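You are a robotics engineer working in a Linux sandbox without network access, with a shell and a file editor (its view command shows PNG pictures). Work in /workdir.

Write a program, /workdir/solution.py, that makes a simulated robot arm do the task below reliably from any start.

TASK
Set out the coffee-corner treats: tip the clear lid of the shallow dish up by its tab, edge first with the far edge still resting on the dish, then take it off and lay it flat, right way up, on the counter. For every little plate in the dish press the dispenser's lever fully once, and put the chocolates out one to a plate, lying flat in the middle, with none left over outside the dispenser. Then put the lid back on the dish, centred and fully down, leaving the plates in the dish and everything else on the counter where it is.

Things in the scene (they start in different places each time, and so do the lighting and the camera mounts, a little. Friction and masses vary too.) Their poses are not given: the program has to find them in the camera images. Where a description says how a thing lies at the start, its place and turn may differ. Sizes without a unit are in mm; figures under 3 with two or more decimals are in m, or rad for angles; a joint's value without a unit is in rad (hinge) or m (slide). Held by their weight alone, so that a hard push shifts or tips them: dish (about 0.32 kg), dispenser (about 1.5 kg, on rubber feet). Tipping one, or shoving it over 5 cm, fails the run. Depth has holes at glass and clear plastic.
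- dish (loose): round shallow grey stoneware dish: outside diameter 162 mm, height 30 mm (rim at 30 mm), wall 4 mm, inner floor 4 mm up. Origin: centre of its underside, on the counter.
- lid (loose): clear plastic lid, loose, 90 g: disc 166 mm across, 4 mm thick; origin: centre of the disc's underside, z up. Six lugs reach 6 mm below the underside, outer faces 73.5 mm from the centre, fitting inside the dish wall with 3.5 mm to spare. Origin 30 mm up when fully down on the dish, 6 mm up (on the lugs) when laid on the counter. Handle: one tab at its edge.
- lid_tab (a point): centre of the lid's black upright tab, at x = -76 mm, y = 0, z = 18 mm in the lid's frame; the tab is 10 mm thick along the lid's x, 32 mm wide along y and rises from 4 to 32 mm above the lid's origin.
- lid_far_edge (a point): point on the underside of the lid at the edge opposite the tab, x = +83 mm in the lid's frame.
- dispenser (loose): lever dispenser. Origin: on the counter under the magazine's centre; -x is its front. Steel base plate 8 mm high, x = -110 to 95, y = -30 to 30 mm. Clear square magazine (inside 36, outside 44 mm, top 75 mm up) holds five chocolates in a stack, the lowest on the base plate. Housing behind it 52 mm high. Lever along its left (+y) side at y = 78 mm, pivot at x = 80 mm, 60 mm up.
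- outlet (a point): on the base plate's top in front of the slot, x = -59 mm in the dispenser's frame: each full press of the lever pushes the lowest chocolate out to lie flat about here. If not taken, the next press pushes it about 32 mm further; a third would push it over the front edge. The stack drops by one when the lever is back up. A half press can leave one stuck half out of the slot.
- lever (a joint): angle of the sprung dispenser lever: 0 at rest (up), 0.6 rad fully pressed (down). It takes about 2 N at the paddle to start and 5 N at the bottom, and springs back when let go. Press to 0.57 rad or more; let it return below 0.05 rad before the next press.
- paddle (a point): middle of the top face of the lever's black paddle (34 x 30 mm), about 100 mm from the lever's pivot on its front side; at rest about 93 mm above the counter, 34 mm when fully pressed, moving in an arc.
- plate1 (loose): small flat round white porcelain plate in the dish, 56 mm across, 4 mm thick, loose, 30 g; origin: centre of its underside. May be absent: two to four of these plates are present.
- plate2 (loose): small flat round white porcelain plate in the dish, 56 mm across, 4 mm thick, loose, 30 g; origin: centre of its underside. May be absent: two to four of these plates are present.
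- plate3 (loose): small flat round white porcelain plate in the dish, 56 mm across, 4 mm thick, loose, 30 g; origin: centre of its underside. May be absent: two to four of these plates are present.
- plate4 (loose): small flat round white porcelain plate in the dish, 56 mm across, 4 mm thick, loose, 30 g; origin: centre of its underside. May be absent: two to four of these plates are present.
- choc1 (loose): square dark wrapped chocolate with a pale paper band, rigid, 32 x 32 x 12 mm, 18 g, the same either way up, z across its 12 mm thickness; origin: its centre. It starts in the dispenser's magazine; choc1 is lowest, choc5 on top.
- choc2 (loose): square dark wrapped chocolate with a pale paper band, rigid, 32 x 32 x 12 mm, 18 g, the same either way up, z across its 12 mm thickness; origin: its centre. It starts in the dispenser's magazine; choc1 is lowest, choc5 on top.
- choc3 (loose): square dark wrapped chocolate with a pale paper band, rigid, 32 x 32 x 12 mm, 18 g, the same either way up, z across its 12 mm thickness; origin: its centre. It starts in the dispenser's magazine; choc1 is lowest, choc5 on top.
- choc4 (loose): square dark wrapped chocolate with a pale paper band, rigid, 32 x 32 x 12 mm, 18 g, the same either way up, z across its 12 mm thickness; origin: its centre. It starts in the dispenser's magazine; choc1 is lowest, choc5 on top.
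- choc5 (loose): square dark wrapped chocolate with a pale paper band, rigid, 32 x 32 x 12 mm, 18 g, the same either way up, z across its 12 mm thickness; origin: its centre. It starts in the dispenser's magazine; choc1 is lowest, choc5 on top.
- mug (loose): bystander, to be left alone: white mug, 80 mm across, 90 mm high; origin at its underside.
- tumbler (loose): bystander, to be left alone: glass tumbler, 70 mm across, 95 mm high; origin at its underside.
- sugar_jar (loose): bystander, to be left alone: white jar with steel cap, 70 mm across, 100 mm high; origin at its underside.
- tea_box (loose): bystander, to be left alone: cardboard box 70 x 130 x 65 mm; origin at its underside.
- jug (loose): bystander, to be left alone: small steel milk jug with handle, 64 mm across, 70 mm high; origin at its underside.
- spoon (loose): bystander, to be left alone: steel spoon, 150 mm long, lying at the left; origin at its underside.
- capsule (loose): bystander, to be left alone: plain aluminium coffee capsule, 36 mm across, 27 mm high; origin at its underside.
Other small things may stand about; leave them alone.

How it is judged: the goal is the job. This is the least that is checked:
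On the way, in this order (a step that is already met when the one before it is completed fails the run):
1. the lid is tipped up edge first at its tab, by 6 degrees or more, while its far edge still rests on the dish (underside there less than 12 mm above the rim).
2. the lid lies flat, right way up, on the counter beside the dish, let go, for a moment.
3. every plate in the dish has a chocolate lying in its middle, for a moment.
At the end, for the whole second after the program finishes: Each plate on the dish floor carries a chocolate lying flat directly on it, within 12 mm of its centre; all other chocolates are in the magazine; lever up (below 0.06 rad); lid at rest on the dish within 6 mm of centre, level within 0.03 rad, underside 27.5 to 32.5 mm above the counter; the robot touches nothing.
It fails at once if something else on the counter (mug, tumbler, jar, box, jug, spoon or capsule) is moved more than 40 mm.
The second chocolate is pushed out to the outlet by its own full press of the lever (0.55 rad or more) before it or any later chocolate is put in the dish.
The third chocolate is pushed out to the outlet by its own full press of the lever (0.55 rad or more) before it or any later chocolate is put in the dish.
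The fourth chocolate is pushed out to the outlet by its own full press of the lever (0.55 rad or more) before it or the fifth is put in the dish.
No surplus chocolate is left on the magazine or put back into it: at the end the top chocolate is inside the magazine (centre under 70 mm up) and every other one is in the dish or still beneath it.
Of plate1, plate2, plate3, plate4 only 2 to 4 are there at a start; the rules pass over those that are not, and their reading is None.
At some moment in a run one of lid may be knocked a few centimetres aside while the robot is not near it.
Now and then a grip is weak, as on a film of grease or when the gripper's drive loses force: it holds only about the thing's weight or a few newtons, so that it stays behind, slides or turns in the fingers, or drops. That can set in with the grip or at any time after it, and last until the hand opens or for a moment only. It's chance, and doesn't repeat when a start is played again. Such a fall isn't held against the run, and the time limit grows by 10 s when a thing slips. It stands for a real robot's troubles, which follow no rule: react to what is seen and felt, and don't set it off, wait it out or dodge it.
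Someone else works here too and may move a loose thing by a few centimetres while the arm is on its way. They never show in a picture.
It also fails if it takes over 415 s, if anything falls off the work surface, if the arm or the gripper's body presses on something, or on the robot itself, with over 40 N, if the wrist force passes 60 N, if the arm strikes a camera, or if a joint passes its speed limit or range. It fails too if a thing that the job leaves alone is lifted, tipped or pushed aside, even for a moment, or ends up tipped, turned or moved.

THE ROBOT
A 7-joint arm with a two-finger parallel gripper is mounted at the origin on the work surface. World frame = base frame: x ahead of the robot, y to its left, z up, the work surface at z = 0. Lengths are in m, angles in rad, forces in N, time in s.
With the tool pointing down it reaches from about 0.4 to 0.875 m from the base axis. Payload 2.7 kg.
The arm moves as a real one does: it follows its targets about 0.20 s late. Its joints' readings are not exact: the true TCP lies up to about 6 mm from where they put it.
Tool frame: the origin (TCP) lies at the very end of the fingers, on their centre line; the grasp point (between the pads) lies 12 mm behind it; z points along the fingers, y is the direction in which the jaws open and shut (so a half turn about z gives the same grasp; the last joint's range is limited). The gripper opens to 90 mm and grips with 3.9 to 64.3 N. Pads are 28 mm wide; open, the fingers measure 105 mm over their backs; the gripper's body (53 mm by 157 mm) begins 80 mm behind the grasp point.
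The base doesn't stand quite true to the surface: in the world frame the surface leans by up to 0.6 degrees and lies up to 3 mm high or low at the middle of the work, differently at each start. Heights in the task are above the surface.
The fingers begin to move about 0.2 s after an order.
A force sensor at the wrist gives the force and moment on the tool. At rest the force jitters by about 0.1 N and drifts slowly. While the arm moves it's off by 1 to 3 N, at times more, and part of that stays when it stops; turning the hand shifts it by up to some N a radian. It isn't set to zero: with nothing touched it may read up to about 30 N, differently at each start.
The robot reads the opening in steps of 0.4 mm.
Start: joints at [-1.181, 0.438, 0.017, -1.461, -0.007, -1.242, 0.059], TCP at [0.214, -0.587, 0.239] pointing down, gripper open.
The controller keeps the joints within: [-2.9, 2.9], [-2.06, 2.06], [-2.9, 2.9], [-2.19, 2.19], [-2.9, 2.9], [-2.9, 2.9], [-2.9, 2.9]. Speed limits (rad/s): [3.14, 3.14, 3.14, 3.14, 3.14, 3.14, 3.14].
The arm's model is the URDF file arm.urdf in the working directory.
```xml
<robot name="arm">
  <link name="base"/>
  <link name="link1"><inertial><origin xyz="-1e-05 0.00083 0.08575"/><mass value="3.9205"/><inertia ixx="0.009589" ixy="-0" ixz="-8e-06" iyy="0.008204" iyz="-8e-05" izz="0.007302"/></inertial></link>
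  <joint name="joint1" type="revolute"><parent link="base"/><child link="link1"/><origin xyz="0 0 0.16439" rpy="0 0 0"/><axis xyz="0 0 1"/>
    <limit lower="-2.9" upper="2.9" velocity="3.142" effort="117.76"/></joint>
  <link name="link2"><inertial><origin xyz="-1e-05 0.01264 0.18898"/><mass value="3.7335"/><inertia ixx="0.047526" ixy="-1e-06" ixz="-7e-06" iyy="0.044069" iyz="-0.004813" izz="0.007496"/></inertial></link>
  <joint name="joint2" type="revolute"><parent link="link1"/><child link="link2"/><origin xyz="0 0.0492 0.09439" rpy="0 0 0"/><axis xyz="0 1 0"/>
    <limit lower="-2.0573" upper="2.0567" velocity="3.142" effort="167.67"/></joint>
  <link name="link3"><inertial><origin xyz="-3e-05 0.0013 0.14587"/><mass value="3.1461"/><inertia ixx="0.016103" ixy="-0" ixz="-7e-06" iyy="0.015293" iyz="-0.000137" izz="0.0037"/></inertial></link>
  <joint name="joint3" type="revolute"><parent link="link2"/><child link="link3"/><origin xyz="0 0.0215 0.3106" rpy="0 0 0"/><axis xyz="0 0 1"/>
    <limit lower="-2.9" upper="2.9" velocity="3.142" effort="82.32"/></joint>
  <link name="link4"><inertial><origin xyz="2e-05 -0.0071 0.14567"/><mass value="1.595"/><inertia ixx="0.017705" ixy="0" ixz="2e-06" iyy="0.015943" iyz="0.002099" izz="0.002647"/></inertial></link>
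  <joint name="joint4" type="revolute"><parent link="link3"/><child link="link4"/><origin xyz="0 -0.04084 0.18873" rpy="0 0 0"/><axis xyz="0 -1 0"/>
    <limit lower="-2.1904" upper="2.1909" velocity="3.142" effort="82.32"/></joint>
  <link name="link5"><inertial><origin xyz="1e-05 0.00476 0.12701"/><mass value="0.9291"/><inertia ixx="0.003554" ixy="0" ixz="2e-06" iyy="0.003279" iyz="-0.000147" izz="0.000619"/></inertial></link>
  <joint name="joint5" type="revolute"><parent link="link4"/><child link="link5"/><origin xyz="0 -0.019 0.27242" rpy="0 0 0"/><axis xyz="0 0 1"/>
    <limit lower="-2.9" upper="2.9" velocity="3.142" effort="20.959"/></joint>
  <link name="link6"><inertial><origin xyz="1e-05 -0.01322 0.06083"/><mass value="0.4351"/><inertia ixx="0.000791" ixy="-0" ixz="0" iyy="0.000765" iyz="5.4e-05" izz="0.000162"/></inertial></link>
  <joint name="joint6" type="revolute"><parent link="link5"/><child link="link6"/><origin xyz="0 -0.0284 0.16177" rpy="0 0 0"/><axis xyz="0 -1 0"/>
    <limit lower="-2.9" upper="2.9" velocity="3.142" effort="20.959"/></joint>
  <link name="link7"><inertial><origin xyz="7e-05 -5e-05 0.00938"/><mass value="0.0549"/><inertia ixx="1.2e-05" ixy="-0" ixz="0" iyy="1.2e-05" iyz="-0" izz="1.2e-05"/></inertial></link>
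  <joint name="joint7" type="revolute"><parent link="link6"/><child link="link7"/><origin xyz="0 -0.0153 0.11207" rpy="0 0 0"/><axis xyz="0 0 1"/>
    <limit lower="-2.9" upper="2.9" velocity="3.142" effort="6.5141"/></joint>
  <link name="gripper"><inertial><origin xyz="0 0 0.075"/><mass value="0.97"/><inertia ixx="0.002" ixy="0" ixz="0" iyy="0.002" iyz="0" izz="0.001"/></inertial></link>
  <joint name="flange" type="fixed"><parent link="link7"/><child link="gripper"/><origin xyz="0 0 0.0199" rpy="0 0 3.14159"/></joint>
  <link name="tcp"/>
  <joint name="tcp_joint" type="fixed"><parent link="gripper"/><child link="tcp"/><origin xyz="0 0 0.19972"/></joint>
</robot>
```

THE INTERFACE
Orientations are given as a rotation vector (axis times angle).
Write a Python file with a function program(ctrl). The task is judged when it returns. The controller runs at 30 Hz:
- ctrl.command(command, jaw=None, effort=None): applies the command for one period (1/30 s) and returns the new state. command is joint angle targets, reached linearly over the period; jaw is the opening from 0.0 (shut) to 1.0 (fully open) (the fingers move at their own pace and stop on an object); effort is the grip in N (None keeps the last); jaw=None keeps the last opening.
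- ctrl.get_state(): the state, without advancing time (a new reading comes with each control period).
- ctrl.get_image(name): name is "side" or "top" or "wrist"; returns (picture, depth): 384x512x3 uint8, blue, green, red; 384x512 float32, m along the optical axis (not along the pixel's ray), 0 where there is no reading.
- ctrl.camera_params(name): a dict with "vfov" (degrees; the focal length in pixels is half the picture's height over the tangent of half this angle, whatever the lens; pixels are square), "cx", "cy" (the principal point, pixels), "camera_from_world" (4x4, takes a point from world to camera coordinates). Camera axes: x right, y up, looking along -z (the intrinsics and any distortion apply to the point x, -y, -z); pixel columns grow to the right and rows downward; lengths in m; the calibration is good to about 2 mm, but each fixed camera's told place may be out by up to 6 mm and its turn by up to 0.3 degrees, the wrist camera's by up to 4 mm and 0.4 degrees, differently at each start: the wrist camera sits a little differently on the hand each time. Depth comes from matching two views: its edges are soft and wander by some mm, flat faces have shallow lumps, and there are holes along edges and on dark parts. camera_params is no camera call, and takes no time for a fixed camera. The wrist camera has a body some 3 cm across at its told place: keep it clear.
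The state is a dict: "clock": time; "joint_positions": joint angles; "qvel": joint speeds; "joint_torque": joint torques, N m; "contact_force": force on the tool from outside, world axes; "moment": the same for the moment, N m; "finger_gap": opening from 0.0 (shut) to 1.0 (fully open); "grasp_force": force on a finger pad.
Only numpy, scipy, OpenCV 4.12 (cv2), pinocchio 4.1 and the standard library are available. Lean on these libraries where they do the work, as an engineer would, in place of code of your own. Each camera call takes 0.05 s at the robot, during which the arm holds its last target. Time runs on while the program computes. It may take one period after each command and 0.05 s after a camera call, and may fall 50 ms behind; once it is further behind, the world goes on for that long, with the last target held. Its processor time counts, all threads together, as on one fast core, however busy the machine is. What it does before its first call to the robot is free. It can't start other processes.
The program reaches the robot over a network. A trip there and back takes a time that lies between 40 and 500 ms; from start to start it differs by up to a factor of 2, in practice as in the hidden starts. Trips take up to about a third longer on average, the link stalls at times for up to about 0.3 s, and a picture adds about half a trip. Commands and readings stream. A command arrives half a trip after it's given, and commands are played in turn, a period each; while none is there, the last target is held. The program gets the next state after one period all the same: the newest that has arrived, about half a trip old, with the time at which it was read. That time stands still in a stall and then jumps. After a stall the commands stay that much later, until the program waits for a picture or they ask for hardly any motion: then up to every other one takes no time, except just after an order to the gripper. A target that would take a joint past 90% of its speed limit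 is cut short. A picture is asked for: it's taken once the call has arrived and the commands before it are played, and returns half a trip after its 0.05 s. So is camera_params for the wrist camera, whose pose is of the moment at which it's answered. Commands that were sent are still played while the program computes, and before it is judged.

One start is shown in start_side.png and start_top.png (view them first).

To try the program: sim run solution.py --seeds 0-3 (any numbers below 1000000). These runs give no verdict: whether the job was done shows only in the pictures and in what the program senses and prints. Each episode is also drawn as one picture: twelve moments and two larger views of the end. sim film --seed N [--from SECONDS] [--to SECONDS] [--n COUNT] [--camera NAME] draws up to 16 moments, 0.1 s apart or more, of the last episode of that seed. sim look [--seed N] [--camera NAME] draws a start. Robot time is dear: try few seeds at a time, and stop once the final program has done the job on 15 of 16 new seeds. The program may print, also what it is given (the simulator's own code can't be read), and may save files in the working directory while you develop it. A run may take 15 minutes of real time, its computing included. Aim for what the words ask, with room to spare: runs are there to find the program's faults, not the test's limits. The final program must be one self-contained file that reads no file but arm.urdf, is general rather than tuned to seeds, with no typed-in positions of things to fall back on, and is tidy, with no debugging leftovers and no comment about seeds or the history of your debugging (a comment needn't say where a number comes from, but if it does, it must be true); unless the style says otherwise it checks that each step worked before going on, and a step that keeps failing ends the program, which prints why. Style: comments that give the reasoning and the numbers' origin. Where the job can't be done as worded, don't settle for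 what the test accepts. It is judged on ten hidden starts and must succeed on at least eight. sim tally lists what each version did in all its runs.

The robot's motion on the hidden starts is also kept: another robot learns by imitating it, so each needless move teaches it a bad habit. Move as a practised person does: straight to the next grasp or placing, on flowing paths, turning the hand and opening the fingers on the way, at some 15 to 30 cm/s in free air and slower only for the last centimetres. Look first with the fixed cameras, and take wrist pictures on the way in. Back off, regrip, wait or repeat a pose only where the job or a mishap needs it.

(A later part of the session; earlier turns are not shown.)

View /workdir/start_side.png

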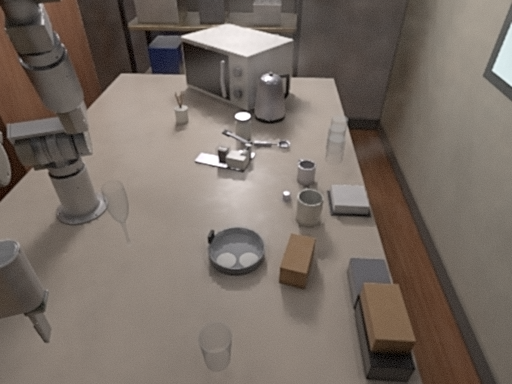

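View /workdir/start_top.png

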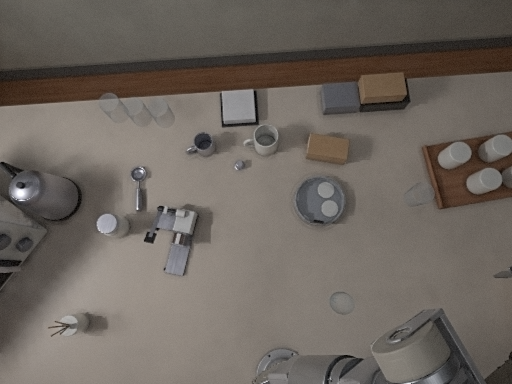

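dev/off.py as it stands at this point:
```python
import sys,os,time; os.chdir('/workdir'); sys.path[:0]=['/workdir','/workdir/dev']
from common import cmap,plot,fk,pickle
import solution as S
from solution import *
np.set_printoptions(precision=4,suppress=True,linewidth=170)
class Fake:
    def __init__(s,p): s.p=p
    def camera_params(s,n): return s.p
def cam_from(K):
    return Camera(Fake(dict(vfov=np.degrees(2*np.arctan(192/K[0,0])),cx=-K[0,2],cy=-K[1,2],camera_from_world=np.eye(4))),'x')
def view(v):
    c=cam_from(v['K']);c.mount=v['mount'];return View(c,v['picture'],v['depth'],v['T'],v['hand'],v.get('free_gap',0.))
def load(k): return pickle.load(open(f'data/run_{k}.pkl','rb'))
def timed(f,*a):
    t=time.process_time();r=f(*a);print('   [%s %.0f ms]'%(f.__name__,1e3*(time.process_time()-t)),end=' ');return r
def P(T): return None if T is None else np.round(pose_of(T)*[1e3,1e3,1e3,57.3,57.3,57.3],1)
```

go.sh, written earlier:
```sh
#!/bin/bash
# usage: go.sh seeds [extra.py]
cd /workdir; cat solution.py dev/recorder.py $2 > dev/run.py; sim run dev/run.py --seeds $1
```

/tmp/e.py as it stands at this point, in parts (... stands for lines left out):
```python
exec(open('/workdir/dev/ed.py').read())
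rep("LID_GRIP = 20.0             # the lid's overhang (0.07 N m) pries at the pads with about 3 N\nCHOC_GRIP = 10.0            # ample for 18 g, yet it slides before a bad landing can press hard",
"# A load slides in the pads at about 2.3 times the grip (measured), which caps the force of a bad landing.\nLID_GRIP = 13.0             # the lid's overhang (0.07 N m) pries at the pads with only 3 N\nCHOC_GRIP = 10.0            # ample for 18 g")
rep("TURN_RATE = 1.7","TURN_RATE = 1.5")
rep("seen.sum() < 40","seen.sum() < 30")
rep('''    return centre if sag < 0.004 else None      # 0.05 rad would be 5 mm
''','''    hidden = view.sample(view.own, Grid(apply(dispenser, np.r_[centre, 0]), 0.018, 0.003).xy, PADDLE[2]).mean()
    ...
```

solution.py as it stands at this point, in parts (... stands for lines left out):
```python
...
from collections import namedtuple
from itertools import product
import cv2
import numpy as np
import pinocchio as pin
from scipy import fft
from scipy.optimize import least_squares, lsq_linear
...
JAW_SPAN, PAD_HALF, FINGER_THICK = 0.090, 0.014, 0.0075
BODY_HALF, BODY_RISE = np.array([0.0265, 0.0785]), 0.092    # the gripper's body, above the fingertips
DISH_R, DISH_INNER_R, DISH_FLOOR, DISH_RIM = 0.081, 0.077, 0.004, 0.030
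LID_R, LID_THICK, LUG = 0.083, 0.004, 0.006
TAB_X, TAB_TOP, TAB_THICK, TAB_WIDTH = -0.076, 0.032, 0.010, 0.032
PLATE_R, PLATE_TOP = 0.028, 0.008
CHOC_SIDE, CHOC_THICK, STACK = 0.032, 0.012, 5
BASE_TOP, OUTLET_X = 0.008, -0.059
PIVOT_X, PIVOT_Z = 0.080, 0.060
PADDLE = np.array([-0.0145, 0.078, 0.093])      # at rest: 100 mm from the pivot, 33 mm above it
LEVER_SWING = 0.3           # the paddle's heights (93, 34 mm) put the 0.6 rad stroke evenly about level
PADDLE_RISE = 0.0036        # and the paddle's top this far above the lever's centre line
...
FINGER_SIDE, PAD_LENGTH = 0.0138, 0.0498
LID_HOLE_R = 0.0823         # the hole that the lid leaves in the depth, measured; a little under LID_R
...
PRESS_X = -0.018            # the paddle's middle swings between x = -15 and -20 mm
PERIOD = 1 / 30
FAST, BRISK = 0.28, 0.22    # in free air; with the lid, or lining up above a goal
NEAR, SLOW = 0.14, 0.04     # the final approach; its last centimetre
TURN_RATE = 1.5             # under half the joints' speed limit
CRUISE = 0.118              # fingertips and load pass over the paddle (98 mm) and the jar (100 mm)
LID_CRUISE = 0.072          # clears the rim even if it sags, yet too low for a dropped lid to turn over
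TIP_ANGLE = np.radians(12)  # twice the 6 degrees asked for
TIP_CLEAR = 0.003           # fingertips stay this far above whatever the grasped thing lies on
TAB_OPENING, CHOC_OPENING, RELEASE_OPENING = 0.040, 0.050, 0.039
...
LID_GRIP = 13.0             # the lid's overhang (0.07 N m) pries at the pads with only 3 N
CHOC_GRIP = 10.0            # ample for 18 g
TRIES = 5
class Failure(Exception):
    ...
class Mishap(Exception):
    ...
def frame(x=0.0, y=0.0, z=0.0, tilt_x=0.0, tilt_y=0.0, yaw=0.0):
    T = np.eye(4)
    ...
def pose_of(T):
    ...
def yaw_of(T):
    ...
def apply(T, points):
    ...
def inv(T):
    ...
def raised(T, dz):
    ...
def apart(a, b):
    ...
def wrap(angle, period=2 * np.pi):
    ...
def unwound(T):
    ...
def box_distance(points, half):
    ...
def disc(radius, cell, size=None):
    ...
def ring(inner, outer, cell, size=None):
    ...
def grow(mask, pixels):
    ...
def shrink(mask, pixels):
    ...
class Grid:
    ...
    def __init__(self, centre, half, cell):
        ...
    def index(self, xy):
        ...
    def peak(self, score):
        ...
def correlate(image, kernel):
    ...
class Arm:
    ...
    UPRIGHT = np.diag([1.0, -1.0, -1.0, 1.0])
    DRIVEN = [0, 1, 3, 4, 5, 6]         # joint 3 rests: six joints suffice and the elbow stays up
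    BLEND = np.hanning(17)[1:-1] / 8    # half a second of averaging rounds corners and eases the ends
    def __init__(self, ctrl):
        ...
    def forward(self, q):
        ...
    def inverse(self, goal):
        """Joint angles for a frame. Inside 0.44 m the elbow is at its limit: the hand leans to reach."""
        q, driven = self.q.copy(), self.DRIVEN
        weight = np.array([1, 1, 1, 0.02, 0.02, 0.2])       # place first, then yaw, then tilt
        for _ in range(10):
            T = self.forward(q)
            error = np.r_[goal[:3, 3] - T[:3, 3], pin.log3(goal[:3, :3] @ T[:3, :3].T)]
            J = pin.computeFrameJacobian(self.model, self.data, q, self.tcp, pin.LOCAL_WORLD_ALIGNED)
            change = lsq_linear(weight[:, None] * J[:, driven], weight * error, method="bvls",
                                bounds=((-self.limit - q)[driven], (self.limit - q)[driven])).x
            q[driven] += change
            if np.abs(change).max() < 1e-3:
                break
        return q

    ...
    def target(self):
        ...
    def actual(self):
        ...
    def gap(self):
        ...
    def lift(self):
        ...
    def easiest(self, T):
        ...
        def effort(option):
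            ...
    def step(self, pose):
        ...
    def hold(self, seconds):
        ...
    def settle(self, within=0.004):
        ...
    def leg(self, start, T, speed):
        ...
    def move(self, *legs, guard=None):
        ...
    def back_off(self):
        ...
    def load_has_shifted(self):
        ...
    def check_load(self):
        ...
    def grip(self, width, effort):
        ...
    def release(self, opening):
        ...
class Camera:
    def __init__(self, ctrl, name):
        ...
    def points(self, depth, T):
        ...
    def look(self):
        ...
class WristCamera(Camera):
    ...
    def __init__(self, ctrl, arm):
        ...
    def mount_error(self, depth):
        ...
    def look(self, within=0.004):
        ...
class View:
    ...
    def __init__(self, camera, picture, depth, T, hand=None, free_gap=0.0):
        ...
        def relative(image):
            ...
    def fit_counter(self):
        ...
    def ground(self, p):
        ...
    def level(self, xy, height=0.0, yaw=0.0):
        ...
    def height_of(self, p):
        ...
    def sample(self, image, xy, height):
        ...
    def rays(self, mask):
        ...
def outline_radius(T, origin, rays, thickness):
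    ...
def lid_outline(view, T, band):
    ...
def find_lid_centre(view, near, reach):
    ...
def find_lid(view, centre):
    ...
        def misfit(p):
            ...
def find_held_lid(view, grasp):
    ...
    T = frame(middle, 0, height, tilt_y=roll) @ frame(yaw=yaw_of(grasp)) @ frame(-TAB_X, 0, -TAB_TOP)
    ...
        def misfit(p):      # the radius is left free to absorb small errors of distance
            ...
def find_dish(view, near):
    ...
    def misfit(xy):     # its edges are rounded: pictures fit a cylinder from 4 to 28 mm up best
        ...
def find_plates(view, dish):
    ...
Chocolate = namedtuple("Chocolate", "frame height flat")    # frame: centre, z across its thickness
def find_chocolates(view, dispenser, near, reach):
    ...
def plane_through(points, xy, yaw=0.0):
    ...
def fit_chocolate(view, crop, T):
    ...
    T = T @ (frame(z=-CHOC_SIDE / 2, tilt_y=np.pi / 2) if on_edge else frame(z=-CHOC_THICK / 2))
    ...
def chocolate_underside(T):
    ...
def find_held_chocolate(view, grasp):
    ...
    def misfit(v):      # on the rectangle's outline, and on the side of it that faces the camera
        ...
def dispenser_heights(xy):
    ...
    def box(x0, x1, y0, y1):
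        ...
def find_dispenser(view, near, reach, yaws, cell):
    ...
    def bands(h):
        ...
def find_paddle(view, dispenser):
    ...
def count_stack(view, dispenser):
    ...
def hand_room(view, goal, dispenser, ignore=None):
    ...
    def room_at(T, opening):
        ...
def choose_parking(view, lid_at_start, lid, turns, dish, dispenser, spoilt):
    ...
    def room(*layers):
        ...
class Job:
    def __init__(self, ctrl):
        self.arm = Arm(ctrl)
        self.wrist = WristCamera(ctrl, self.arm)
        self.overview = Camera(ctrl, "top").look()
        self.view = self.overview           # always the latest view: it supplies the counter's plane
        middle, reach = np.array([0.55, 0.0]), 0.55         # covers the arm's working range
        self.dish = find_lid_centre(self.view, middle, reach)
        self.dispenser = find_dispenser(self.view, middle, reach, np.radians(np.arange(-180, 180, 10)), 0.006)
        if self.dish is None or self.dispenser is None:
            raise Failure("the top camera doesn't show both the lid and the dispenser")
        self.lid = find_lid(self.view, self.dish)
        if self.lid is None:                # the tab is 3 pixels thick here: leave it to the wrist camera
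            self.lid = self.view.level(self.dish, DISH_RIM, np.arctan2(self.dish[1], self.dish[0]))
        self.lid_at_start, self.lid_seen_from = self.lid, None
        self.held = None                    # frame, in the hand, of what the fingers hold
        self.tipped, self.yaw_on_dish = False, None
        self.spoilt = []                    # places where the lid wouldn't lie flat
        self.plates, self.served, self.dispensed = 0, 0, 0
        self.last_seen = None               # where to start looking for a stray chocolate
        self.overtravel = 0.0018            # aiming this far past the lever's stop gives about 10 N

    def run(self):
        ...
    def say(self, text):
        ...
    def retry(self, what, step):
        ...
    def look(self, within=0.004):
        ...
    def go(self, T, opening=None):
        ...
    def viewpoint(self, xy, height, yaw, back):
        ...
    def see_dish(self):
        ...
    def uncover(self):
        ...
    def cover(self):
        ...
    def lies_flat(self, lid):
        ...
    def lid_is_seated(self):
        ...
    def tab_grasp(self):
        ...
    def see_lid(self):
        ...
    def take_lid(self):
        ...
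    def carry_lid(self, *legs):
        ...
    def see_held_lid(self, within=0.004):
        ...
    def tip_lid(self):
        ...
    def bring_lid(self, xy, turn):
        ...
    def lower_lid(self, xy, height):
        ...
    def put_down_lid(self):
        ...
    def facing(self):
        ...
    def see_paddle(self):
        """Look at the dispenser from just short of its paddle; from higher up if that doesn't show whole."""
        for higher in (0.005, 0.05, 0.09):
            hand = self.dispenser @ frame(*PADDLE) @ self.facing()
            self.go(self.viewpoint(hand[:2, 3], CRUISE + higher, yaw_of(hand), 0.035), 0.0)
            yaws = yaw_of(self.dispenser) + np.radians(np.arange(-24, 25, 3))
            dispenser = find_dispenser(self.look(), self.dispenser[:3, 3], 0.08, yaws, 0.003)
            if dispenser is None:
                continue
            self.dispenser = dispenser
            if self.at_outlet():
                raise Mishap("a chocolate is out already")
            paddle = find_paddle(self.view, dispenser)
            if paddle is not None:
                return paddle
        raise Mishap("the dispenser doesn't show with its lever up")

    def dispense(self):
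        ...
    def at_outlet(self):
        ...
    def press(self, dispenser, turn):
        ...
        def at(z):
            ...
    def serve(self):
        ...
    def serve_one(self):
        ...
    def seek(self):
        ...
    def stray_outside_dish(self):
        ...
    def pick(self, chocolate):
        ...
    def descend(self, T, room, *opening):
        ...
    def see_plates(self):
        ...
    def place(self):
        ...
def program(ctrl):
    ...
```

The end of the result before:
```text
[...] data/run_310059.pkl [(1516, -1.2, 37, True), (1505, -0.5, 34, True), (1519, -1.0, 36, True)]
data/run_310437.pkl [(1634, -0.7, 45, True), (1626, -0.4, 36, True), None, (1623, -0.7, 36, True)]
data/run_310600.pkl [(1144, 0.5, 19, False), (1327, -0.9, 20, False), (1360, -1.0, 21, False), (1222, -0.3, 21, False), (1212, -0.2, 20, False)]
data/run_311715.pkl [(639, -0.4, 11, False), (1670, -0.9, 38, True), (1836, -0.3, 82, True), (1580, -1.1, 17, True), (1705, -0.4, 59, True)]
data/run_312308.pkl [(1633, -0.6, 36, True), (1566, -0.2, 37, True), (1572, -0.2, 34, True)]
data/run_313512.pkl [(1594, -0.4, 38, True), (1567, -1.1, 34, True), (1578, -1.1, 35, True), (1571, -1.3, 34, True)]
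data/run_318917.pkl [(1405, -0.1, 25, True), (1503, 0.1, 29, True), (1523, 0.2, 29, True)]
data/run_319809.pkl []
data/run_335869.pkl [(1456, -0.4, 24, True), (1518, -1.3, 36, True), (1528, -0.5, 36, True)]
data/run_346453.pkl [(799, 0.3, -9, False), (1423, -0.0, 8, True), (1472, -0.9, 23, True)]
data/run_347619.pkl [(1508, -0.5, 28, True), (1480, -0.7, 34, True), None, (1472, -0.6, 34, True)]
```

```bash
cd /workdir && sed -i 's/CRUISE + higher, yaw_of(hand), 0.035)/CRUISE + higher, yaw_of(hand), 0.045)/' solution.py && grep -n "CRUISE + higher" solution.py && dev/go.sh 102,104-106
```

```text
1036:            self.go(self.viewpoint(hand[:2, 3], CRUISE + higher, yaw_of(hand), 0.045), 0.0)
seed 102: ran (76.27 s, 1.21 s of it while the program computed)
  peaks (forces smoothed over 0.04 s; joint_speed as a share of its limit): {'wrist_N': 23.92, 'joint_speed': 0.41}; upsets: ['lid knocked at 58.8 s']
  printed:
    mount error [ 1.28  0.78 -2.45]
       9.8 s  the lid is tipped by 12.5 degrees, its far edge -1.6 mm from the rim's height
      11.6 s  taking the lid off: it slipped out of the fingers
      17.5 s  the lid is tipped by 14.4 degrees, its far edge -1.5 mm from the rim's height
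      22.2 s  the lid lies on the counter
      26.9 s  the lever is at its stop, with 11.5 N
      40.9 s  the lever is at its stop, with 10.7 N
      54.5 s  the lever is at its stop, with 12.9 N
      74.7 s  the lid is 0.9 mm off centre and 29.9 mm up
      74.7 s  done: 3 chocolates served and the lid back on
    log 310600
    weak readings [(7.9, 6.2, 9.9), (8.1, 4.0, 9.9), (8.4, 4.0, 10.3), (8.6, 4.0, 10.3), (8.8, 4.0, 10.3), (9.1, 4.0, 10.3), (9.3, 4.0, 10.3), (10.1, 4.0, 10.3), (10.3, 4.0, 10.3), (10.6, 4.0, 9.9), (10.8, 0.0, 1.9), (11.1, 0.0, 0.4), (11.3, 0.0, 0.4), (11.5, 0.0, 0.4)]
seed 104: ran (56.44 s, 1.41 s of it while the program computed)
  peaks (forces smoothed over 0.04 s; joint_speed as a share of its limit): {'wrist_N': 20.96, 'joint_speed': 0.56}; upsets: ['lid knocked at 31.8 s']
  printed:
    mount error [-2.32  1.24  1.69]
       9.3 s  the lid is tipped by 12.4 degrees, its far edge -1.3 mm from the rim's height
      14.0 s  the lid lies on the counter
      19.4 s  the lever is at its stop, with 11.0 N
      32.7 s  the lever is at its stop, with 12.0 N
      55.0 s  the lid is 0.9 mm off centre and 29.9 mm up
      55.0 s  done: 2 chocolates served and the lid back on
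    log 340378
seed 105: ran (54.21 s, 1.2 s of it while the program computed)
  peaks (forces smoothed over 0.04 s; joint_speed as a share of its limit): {'wrist_N': 19.54, 'joint_speed': 0.48}
  printed:
    mount error [ 0.52 -3.24  1.45]
      10.1 s  the lid is tipped by 12.4 degrees, its far edge -1.5 mm from the rim's height
      14.8 s  the lid lies on the counter
      19.2 s  the lever is at its stop, with 10.7 N
      32.9 s  the lever is at its stop, with 9.3 N
      52.7 s  the lid is 0.9 mm off centre and 29.7 mm up
      52.7 s  done: 2 chocolates served and the lid back on
    log 311879
    weak readings [(40.5, 3.2, 32.1), (40.5, 1.5, 32.1), (40.6, 1.3, 32.1)]
seed 106: ran (61.41 s, 1.2 s of it while the program computed)
  peaks (forces smoothed over 0.04 s; joint_speed as a share of its limit): {'wrist_N': 15.25, 'joint_speed': 0.5}
  printed:
    mount error [-0.11 -0.22  1.85]
       8.7 s  taking the lid off: it slipped out of the fingers
      14.2 s  the lid is tipped by 11.9 degrees, its far edge -1.5 mm from the rim's height
      18.9 s  the lid lies on the counter
      24.2 s  the lever is at its stop, with 9.6 N
      39.2 s  the lever is at its stop, with 11.6 N
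      59.9 s  the lid is 1.2 mm off centre and 30.0 mm up
      59.9 s  done: 2 chocolates served and the lid back on
    log 301362
    weak readings [(6.5, 7.3, 9.9), (6.6, 2.5, 9.9), (6.7, 2.5, 9.9), (6.9, 2.5, 9.9), (7.0, 2.5, 10.3), (7.1, 2.5, 10.7), (7.3, 2.5, 10.3), (7.4, 2.5, 10.7), (7.5, 2.5, 10.7), (7.7, 2.5, 10.7), (7.8, 2.5, 10.7), (7.9, 2.5, 10.7), (8.5, 0.0, 0.4), (8.6, 0.0, 0.4)]
seed 102 drawn, picture: /workdir/pics/film_39_102.png
seed 104 drawn, picture: /workdir/pics/film_39_104.png
seed 105 drawn, picture: /workdir/pics/film_39_105.png
seed 106 drawn, picture: /workdir/pics/film_39_106.png
4 run
```

```bash
cd /workdir && cat > dev/peaks.py <<'E'
import sys; sys.path.insert(0,'/workdir/dev')
from off import *
for k in sys.argv[1:]:
    St=load(k)['steps'];t=np.array([s[2]['clock'] for s in St]);F=np.array([s[2]['contact_force'] for s in St]);F-=np.median(F,0)
    n=np.linalg.norm(F,axis=1);print(k)
    while n.max()>6:
        i=n.argmax();print('  %.1f'%t[i],np.round(F[i],1),np.round(St[i][0][:3]*1e3),'gap %.1f'%(St[i][2]['finger_gap']*90));n[np.abs(t-t[i])<1.5]=0
E
python3 dev/peaks.py 310600 340378 311879 301362
```

View /workdir/pics/film_39_102.png

```text
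310600
  41.4 [-3.   1.6 23.8] [ 412. -127.   68.] gap 0.4
  27.3 [-2.3  6.6 22.3] [ 413. -127.   47.] gap 0.4
  54.9 [-3.  -0.2 23. ] [ 412. -127.   47.] gap 0.4
340378
  32.9 [-2.5  3.3 20.6] [ 442. -161.   42.] gap 0.4
  19.7 [-2.9  2.8 19.9] [ 442. -161.   53.] gap 0.4
311879
  41.9 [-2.3 -1.7 19.2] [448. 358.  14.] gap 32.1
  33.3 [-1.5  0.7 14.2] [ 556. -100.   61.] gap 0.4
  19.7 [-1.6  1.8 13.6] [ 556. -100.   74.] gap 0.4
  8.6 [ 1.8 -2.3  6.3] [406. 360.  50.] gap 9.9
301362
  39.8 [-3.2 -0.2 15.2] [543. 236.  76.] gap 0.4
  24.6 [-2.6 -1.  14.5] [543. 236.  67.] gap 0.4
  12.7 [4.3 1.2 5.6] [ 461. -372.   47.] gap 9.9
```

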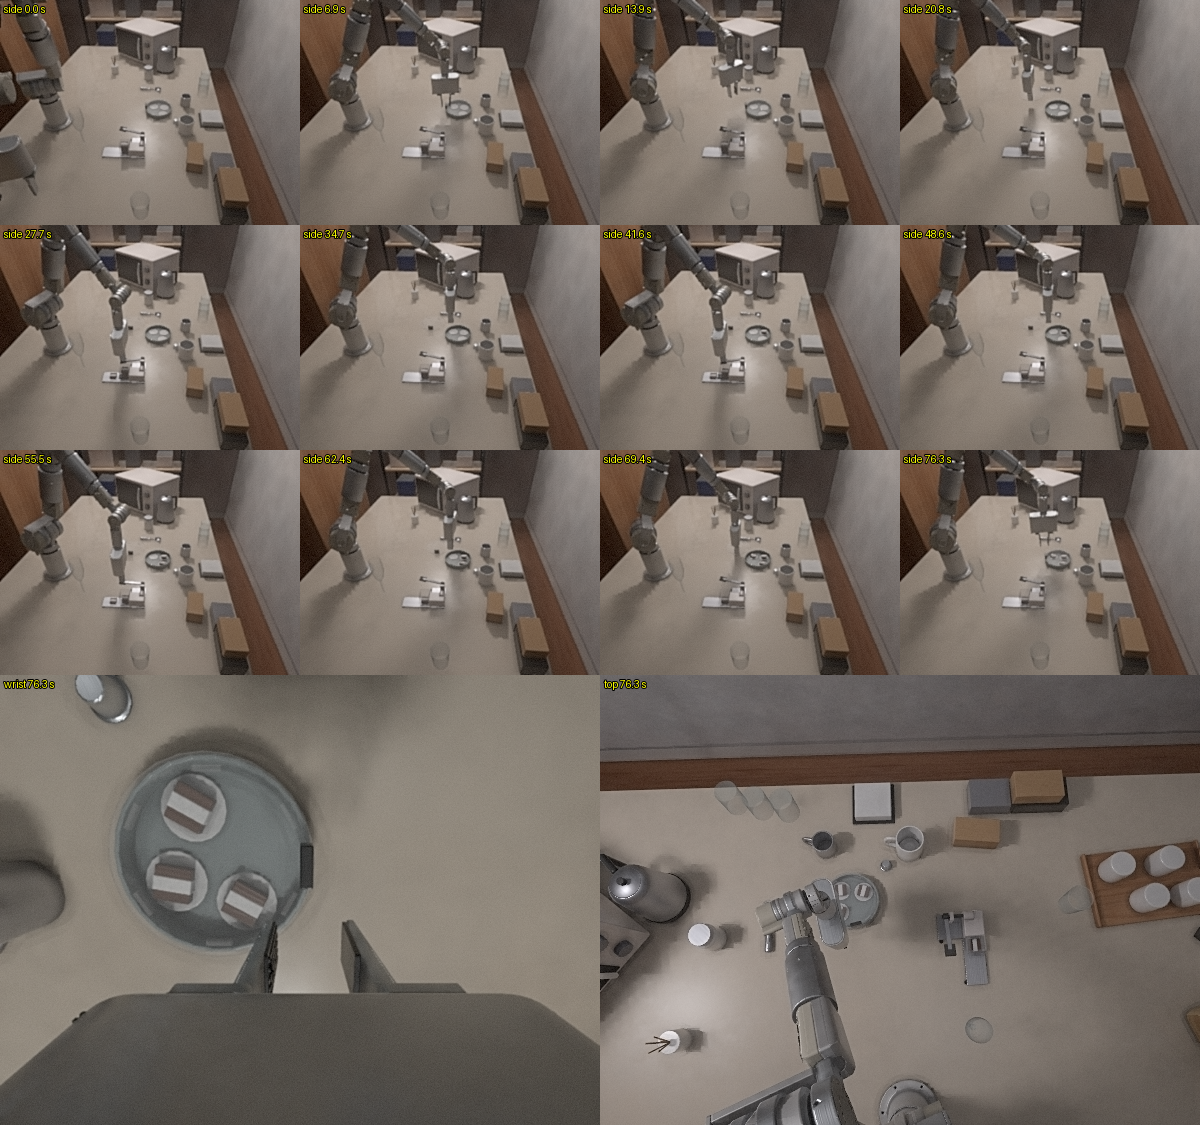

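```bash
cd /workdir && python3 - <<'E'
exec(open('/workdir/dev/ed.py').read())
rep("# aiming this far past the lever's stop gives about 10 N","# aiming this far past the lever's stop gives 10 to 25 N (measured)")
rep('"""Joint angles for a frame. Inside 0.44 m the elbow is at its limit: the hand leans to reach."""',
    '"""Joint angles for a frame. Low down within 0.44 m the elbow is at its limit, so the hand leans."""')
save()
E
awk 'length>112 {print FILENAME": "FNR": "length}' solution.py; md5sum solution.py; sim run solution.py --seeds 200-203
```

```text
5b435b345232257095e1e8fe030a81ca  solution.py
seed 200: ran (91.75 s, 0.83 s of it while the program computed)
  peaks (forces smoothed over 0.04 s; joint_speed as a share of its limit): {'wrist_N': 20.79, 'joint_speed': 0.41}
  printed:
      10.6 s  the lid is tipped by 11.9 degrees, its far edge -1.5 mm from the rim's height
      15.6 s  the lid lies on the counter
      20.1 s  the lever is at its stop, with 12.0 N
      34.7 s  the lever is at its stop, with 11.1 N
      49.5 s  the lever is at its stop, with 11.4 N
      64.0 s  the lever is at its stop, with 13.1 N
      69.6 s  serving a chocolate: it slipped out of the fingers
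      90.3 s  the lid is 0.6 mm off centre and 30.0 mm up
      90.3 s  done: 4 chocolates served and the lid back on
seed 201: ran (66.04 s, 1.0 s of it while the program computed)
  peaks (forces smoothed over 0.04 s; joint_speed as a share of its limit): {'wrist_N': 18.58, 'joint_speed': 0.33}; upsets: ['lid knocked at 46.1 s']
  printed:
       9.5 s  the lid is tipped by 11.8 degrees, its far edge -1.5 mm from the rim's height
      14.0 s  the lid lies on the counter
      18.1 s  the lever is at its stop, with 10.2 N
      31.8 s  the lever is at its stop, with 11.9 N
      45.0 s  the lever is at its stop, with 12.7 N
      64.7 s  the lid is 0.7 mm off centre and 29.9 mm up
      64.7 s  done: 3 chocolates served and the lid back on
seed 202: ran (74.53 s, 0.76 s of it while the program computed)
  peaks (forces smoothed over 0.04 s; joint_speed as a share of its limit): {'wrist_N': 23.09, 'joint_speed': 0.54}; upsets: ['lid knocked at 22.6 s']
  printed:
      10.7 s  the lid is tipped by 12.5 degrees, its far edge -1.4 mm from the rim's height
      16.0 s  the lid lies on the counter
      20.4 s  the lever is at its stop, with 14.1 N
      35.8 s  the lever is at its stop, with 10.2 N
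      51.0 s  the lever is at its stop, with 14.4 N
      73.1 s  the lid is 2.1 mm off centre and 29.8 mm up
      73.1 s  done: 3 chocolates served and the lid back on
seed 203: ran (61.92 s, 0.79 s of it while the program computed)
  peaks (forces smoothed over 0.04 s; joint_speed as a share of its limit): {'wrist_N': 14.08, 'joint_speed': 0.4}; upsets: ['lid knocked at 27.3 s']
  printed:
       8.2 s  the lid is tipped by 12.2 degrees, its far edge -1.7 mm from the rim's height
      13.2 s  the lid lies on the counter
      18.7 s  the lever is at its stop, with 11.0 N
      34.1 s  the lever is at its stop, with 9.9 N
      50.9 s  putting the lid back: it slipped out of the fingers
      60.5 s  the lid is 1.2 mm off centre and 29.9 mm up
      60.5 s  done: 2 chocolates served and the lid back on
seed 200 drawn, picture: /workdir/pics/film_43_200.png
seed 201 drawn, picture: /workdir/pics/film_43_201.png
seed 202 drawn, picture: /workdir/pics/film_43_202.png
seed 203 drawn, picture: /workdir/pics/film_43_203.png
4 run
```

```bash
cd /workdir && cat > dev/ends.py <<'E'
import sys,glob,cv2,numpy as np
I=[]
for s in sys.argv[1:]:
    f=max(glob.glob(f'/workdir/pics/film_*_{s}.png'),key=lambda f:int(f.split('_')[-2]))
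    im=cv2.imread(f)[675:].copy();cv2.putText(im,s,(10,440),0,1.2,(0,255,255),2);I.append(cv2.resize(im,None,fx=.8,fy=.8,interpolation=cv2.INTER_AREA))
cv2.imwrite('/tmp/ends.png',np.vstack([np.hstack(I[k:k+2]) for k in range(0,len(I),2)]))
E
python3 dev/ends.py 200 201 202 203
```

View /tmp/ends.png

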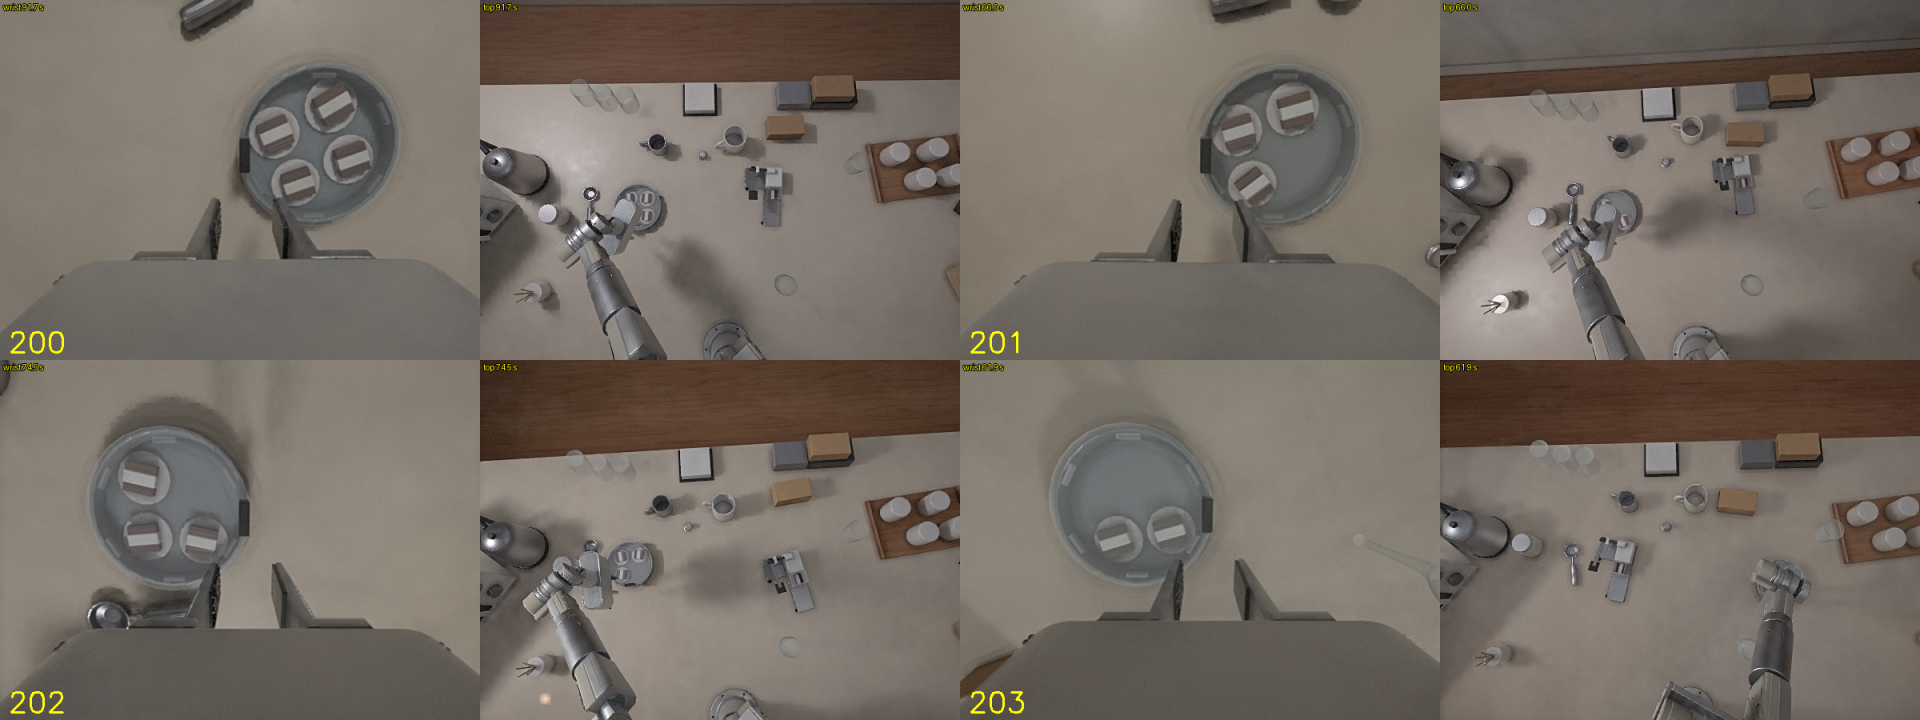

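```bash
cd /workdir && sim run solution.py --seeds 204-207 && python3 dev/ends.py 204 205 206 207; sim tally | tail -3
```

View /tmp/ends.png

```text
seed 204: ran (86.51 s, 0.82 s of it while the program computed)
  peaks (forces smoothed over 0.04 s; joint_speed as a share of its limit): {'wrist_N': 16.24, 'joint_speed': 0.52}; upsets: ['lid knocked at 58.5 s']
  printed:
      10.2 s  the lid is tipped by 12.3 degrees, its far edge -1.9 mm from the rim's height
      15.0 s  the lid lies on the counter
      19.7 s  the lever is at its stop, with 11.6 N
      34.7 s  the lever is at its stop, with 10.9 N
      49.4 s  the lever is at its stop, with 13.0 N
      64.3 s  the lever is at its stop, with 10.6 N
      85.1 s  the lid is 1.1 mm off centre and 29.6 mm up
      85.1 s  done: 4 chocolates served and the lid back on
seed 205: ran (79.79 s, 0.67 s of it while the program computed)
  peaks (forces smoothed over 0.04 s; joint_speed as a share of its limit): {'wrist_N': 17.24, 'joint_speed': 0.35}; upsets: ['lid knocked at 51.7 s']
  printed:
       9.1 s  the lid is tipped by 12.0 degrees, its far edge -2.8 mm from the rim's height
      13.8 s  the lid lies on the counter
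      19.1 s  the lever is at its stop, with 12.3 N
      32.2 s  the lever is at its stop, with 9.5 N
      45.0 s  the lever is at its stop, with 11.5 N
      58.3 s  the lever is at its stop, with 14.4 N
      78.4 s  the lid is 1.2 mm off centre and 29.8 mm up
      78.4 s  done: 4 chocolates served and the lid back on
seed 206: ran (82.0 s, 0.82 s of it while the program computed)
  peaks (forces smoothed over 0.04 s; joint_speed as a share of its limit): {'wrist_N': 17.86, 'joint_speed': 0.48}; upsets: ['lid knocked at 60.4 s']
  printed:
       9.3 s  the lid is tipped by 12.0 degrees, its far edge -1.9 mm from the rim's height
      14.1 s  the lid lies on the counter
      19.4 s  the lever is at its stop, with 10.5 N
      33.2 s  the lever is at its stop, with 9.1 N
      46.7 s  the lever is at its stop, with 12.7 N
      60.3 s  the lever is at its stop, with 11.4 N
      80.6 s  the lid is 1.0 mm off centre and 29.7 mm up
      80.6 s  done: 4 chocolates served and the lid back on
seed 207: ran (53.98 s, 0.39 s of it while the program computed)
  peaks (forces smoothed over 0.04 s; joint_speed as a share of its limit): {'wrist_N': 16.18, 'joint_speed': 0.59}; upsets: ['lid knocked at 15.8 s']
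  printed:
       9.4 s  the lid is tipped by 12.7 degrees, its far edge -1.9 mm from the rim's height
      14.0 s  the lid lies on the counter
      18.3 s  the lever is at its stop, with 11.4 N
      32.1 s  the lever is at its stop, with 9.6 N
      52.6 s  the lid is 1.2 mm off centre and 29.8 mm up
      52.6 s  done: 2 chocolates served and the lid back on
seed 204 drawn, picture: /workdir/pics/film_47_204.png
seed 205 drawn, picture: /workdir/pics/film_47_205.png
seed 206 drawn, picture: /workdir/pics/film_47_206.png
seed 207 drawn, picture: /workdir/pics/film_47_207.png
4 run
version 13, dev/run.py: 1 runs, on seeds 102; peak wrist force 6 N, highest fall 0 mm, largest shift of a thing to be left alone 0 mm
version 14, dev/run.py: 4 runs, on seeds 102,104-106; peak wrist force 24 N, highest fall 2 mm, largest shift of a thing to be left alone 0 mm
version 15, solution.py as it stands: 8 runs, on seeds 200-207; peak wrist force 23 N, highest fall 2 mm, largest shift of a thing to be left alone 6 mm
```

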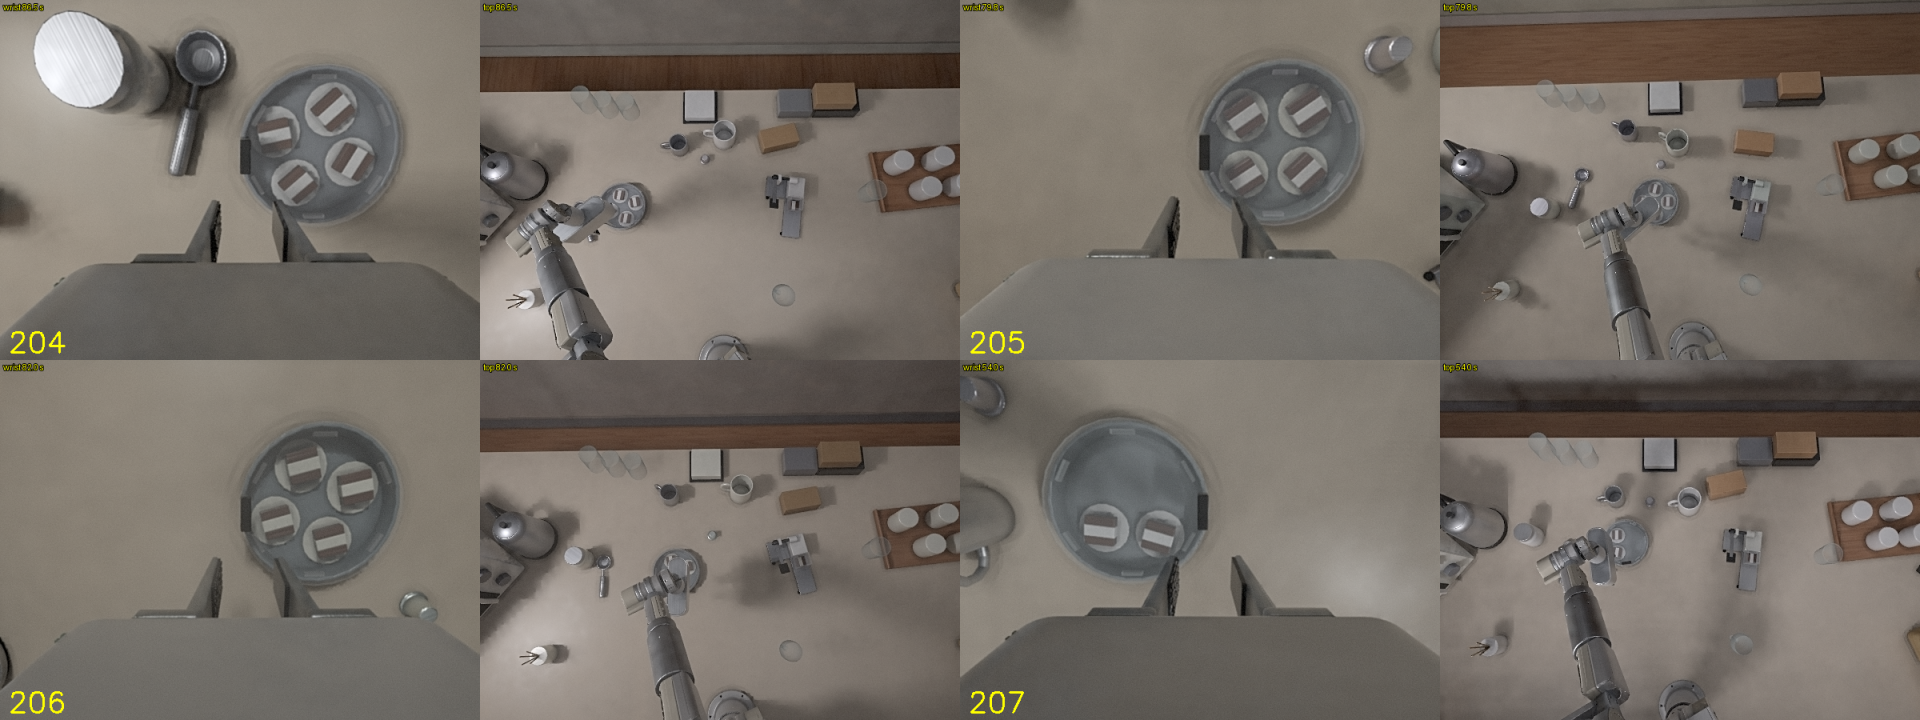

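```bash
cd /workdir && sim film --help 2>&1 | head -20; sim film --seed 202 --n 2 --camera top; ls -t pics | head -3; python3 -c "
import cv2,glob,os
f=max(glob.glob('pics/*'),key=os.path.getmtime);print(f,cv2.imread(f).shape)"
```

```text
usage: sim film [-h] [--seed SEED] [--from START] [--to STOP] [--n N]
                [--camera CAMERA]

options:
  -h, --help       show this help message and exit
  --seed SEED
  --from START
  --to STOP
  --n N
  --camera CAMERA
picture: /workdir/pics/part_0_202.png
part_0_202.png
film_47_207.png
film_47_206.png
pics/part_0_202.png (450, 1200, 3)
```

```bash
cd /workdir && for s in 200 201 202 203 204 205 206 207; do sim film --seed $s --n 2 --camera top; done; python3 - <<'E'
import cv2,glob,os,numpy as np
I=[]
for s in range(200,208):
    f=max(glob.glob(f'pics/part_*_{s}.png'),key=os.path.getmtime);im=cv2.imread(f).astype(np.float32)
    a,b=im[:,:600],im[:,600:]
    d=np.clip(128+3*(cv2.GaussianBlur(b-a,(0,0),0.7)),0,255).astype(np.uint8);cv2.putText(d,str(s),(10,440),0,1,(0,255,255),2);I.append(d[60:])
cv2.imwrite('/tmp/d.png',np.vstack([np.hstack(I[k:k+3]+[0*I[0]]*(3-len(I[k:k+3]))) for k in (0,3,6)]))
E
```

View /tmp/d.png

```text
picture: /workdir/pics/part_1_200.png
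picture: /workdir/pics/part_2_201.png
picture: /workdir/pics/part_3_202.png
picture: /workdir/pics/part_4_203.png
picture: /workdir/pics/part_5_204.png
picture: /workdir/pics/part_6_205.png
picture: /workdir/pics/part_7_206.png
picture: /workdir/pics/part_8_207.png
```

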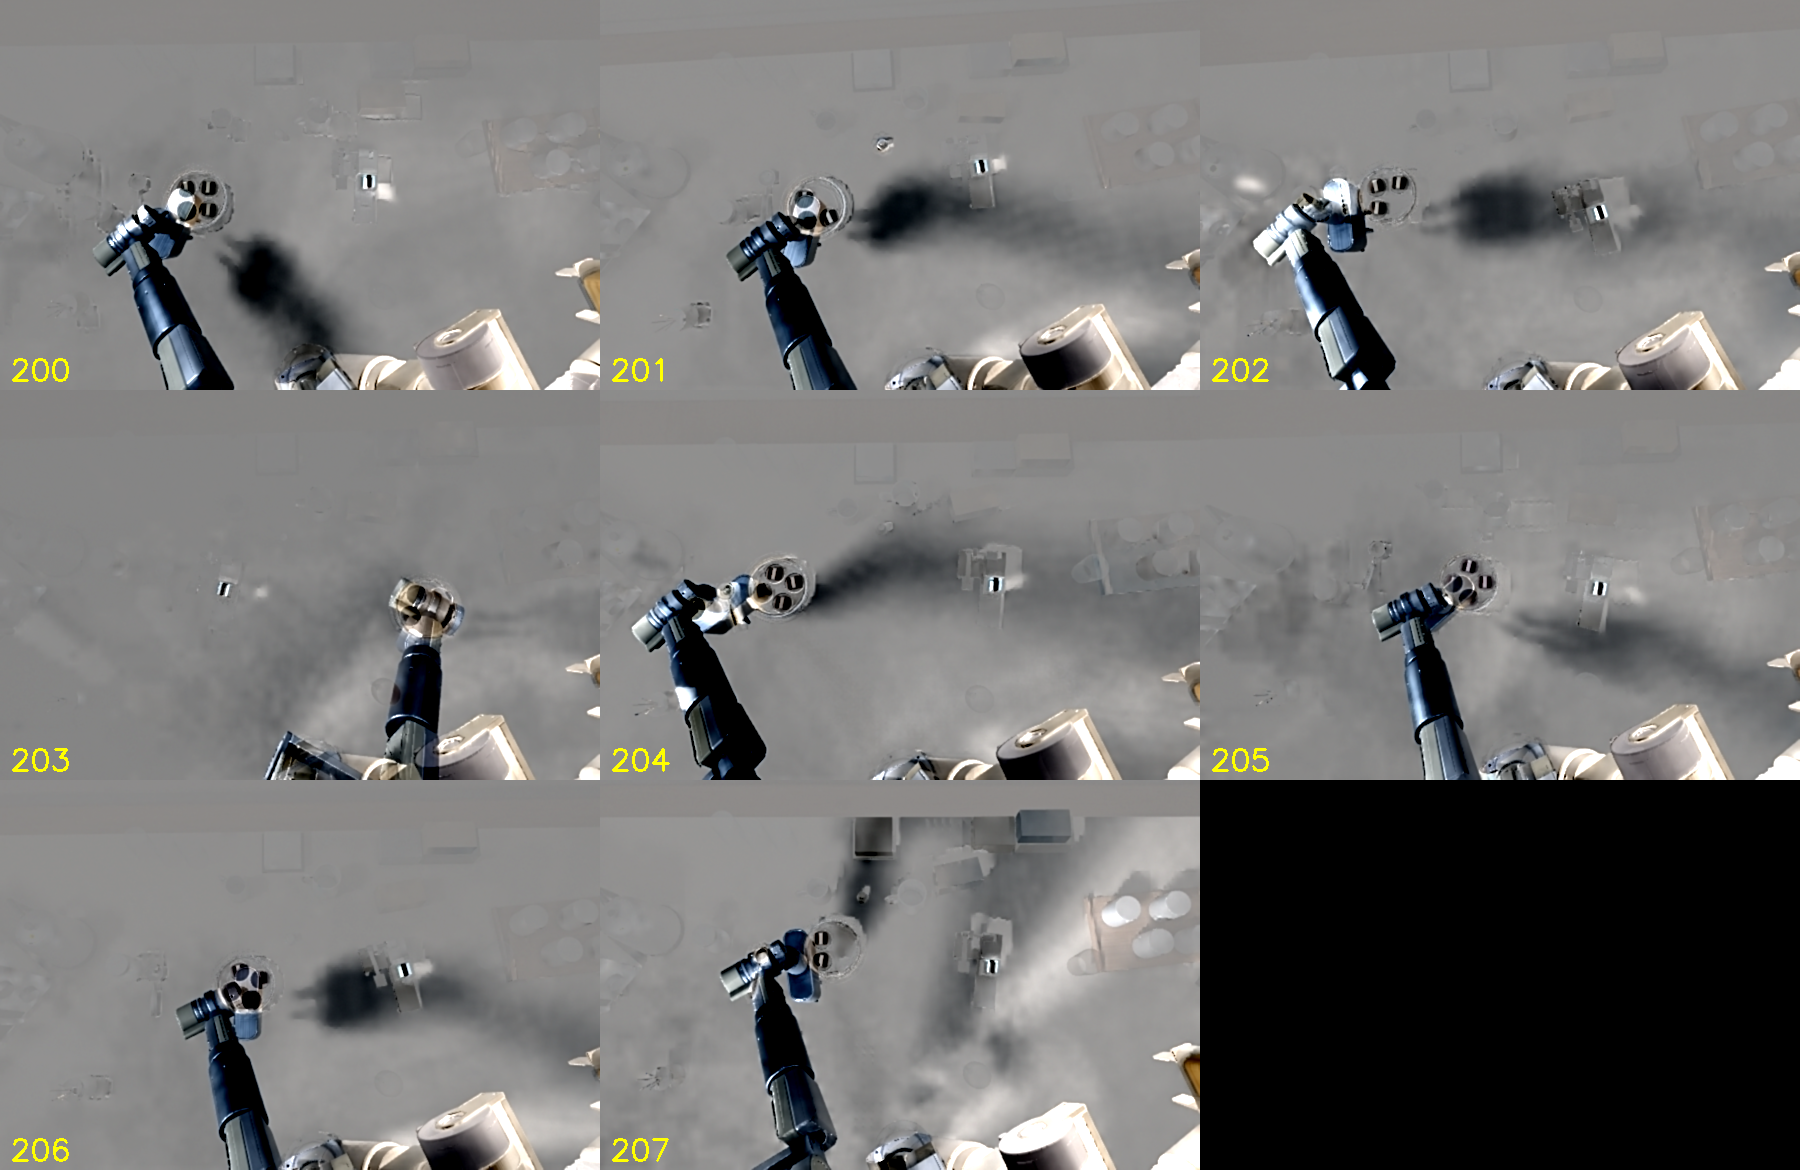

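```bash
cd /workdir && sim film --seed 201 --from 8 --to 66 --n 16 --camera top
```

```text
picture: /workdir/pics/part_9_201.png
```

View /workdir/pics/part_9_201.png

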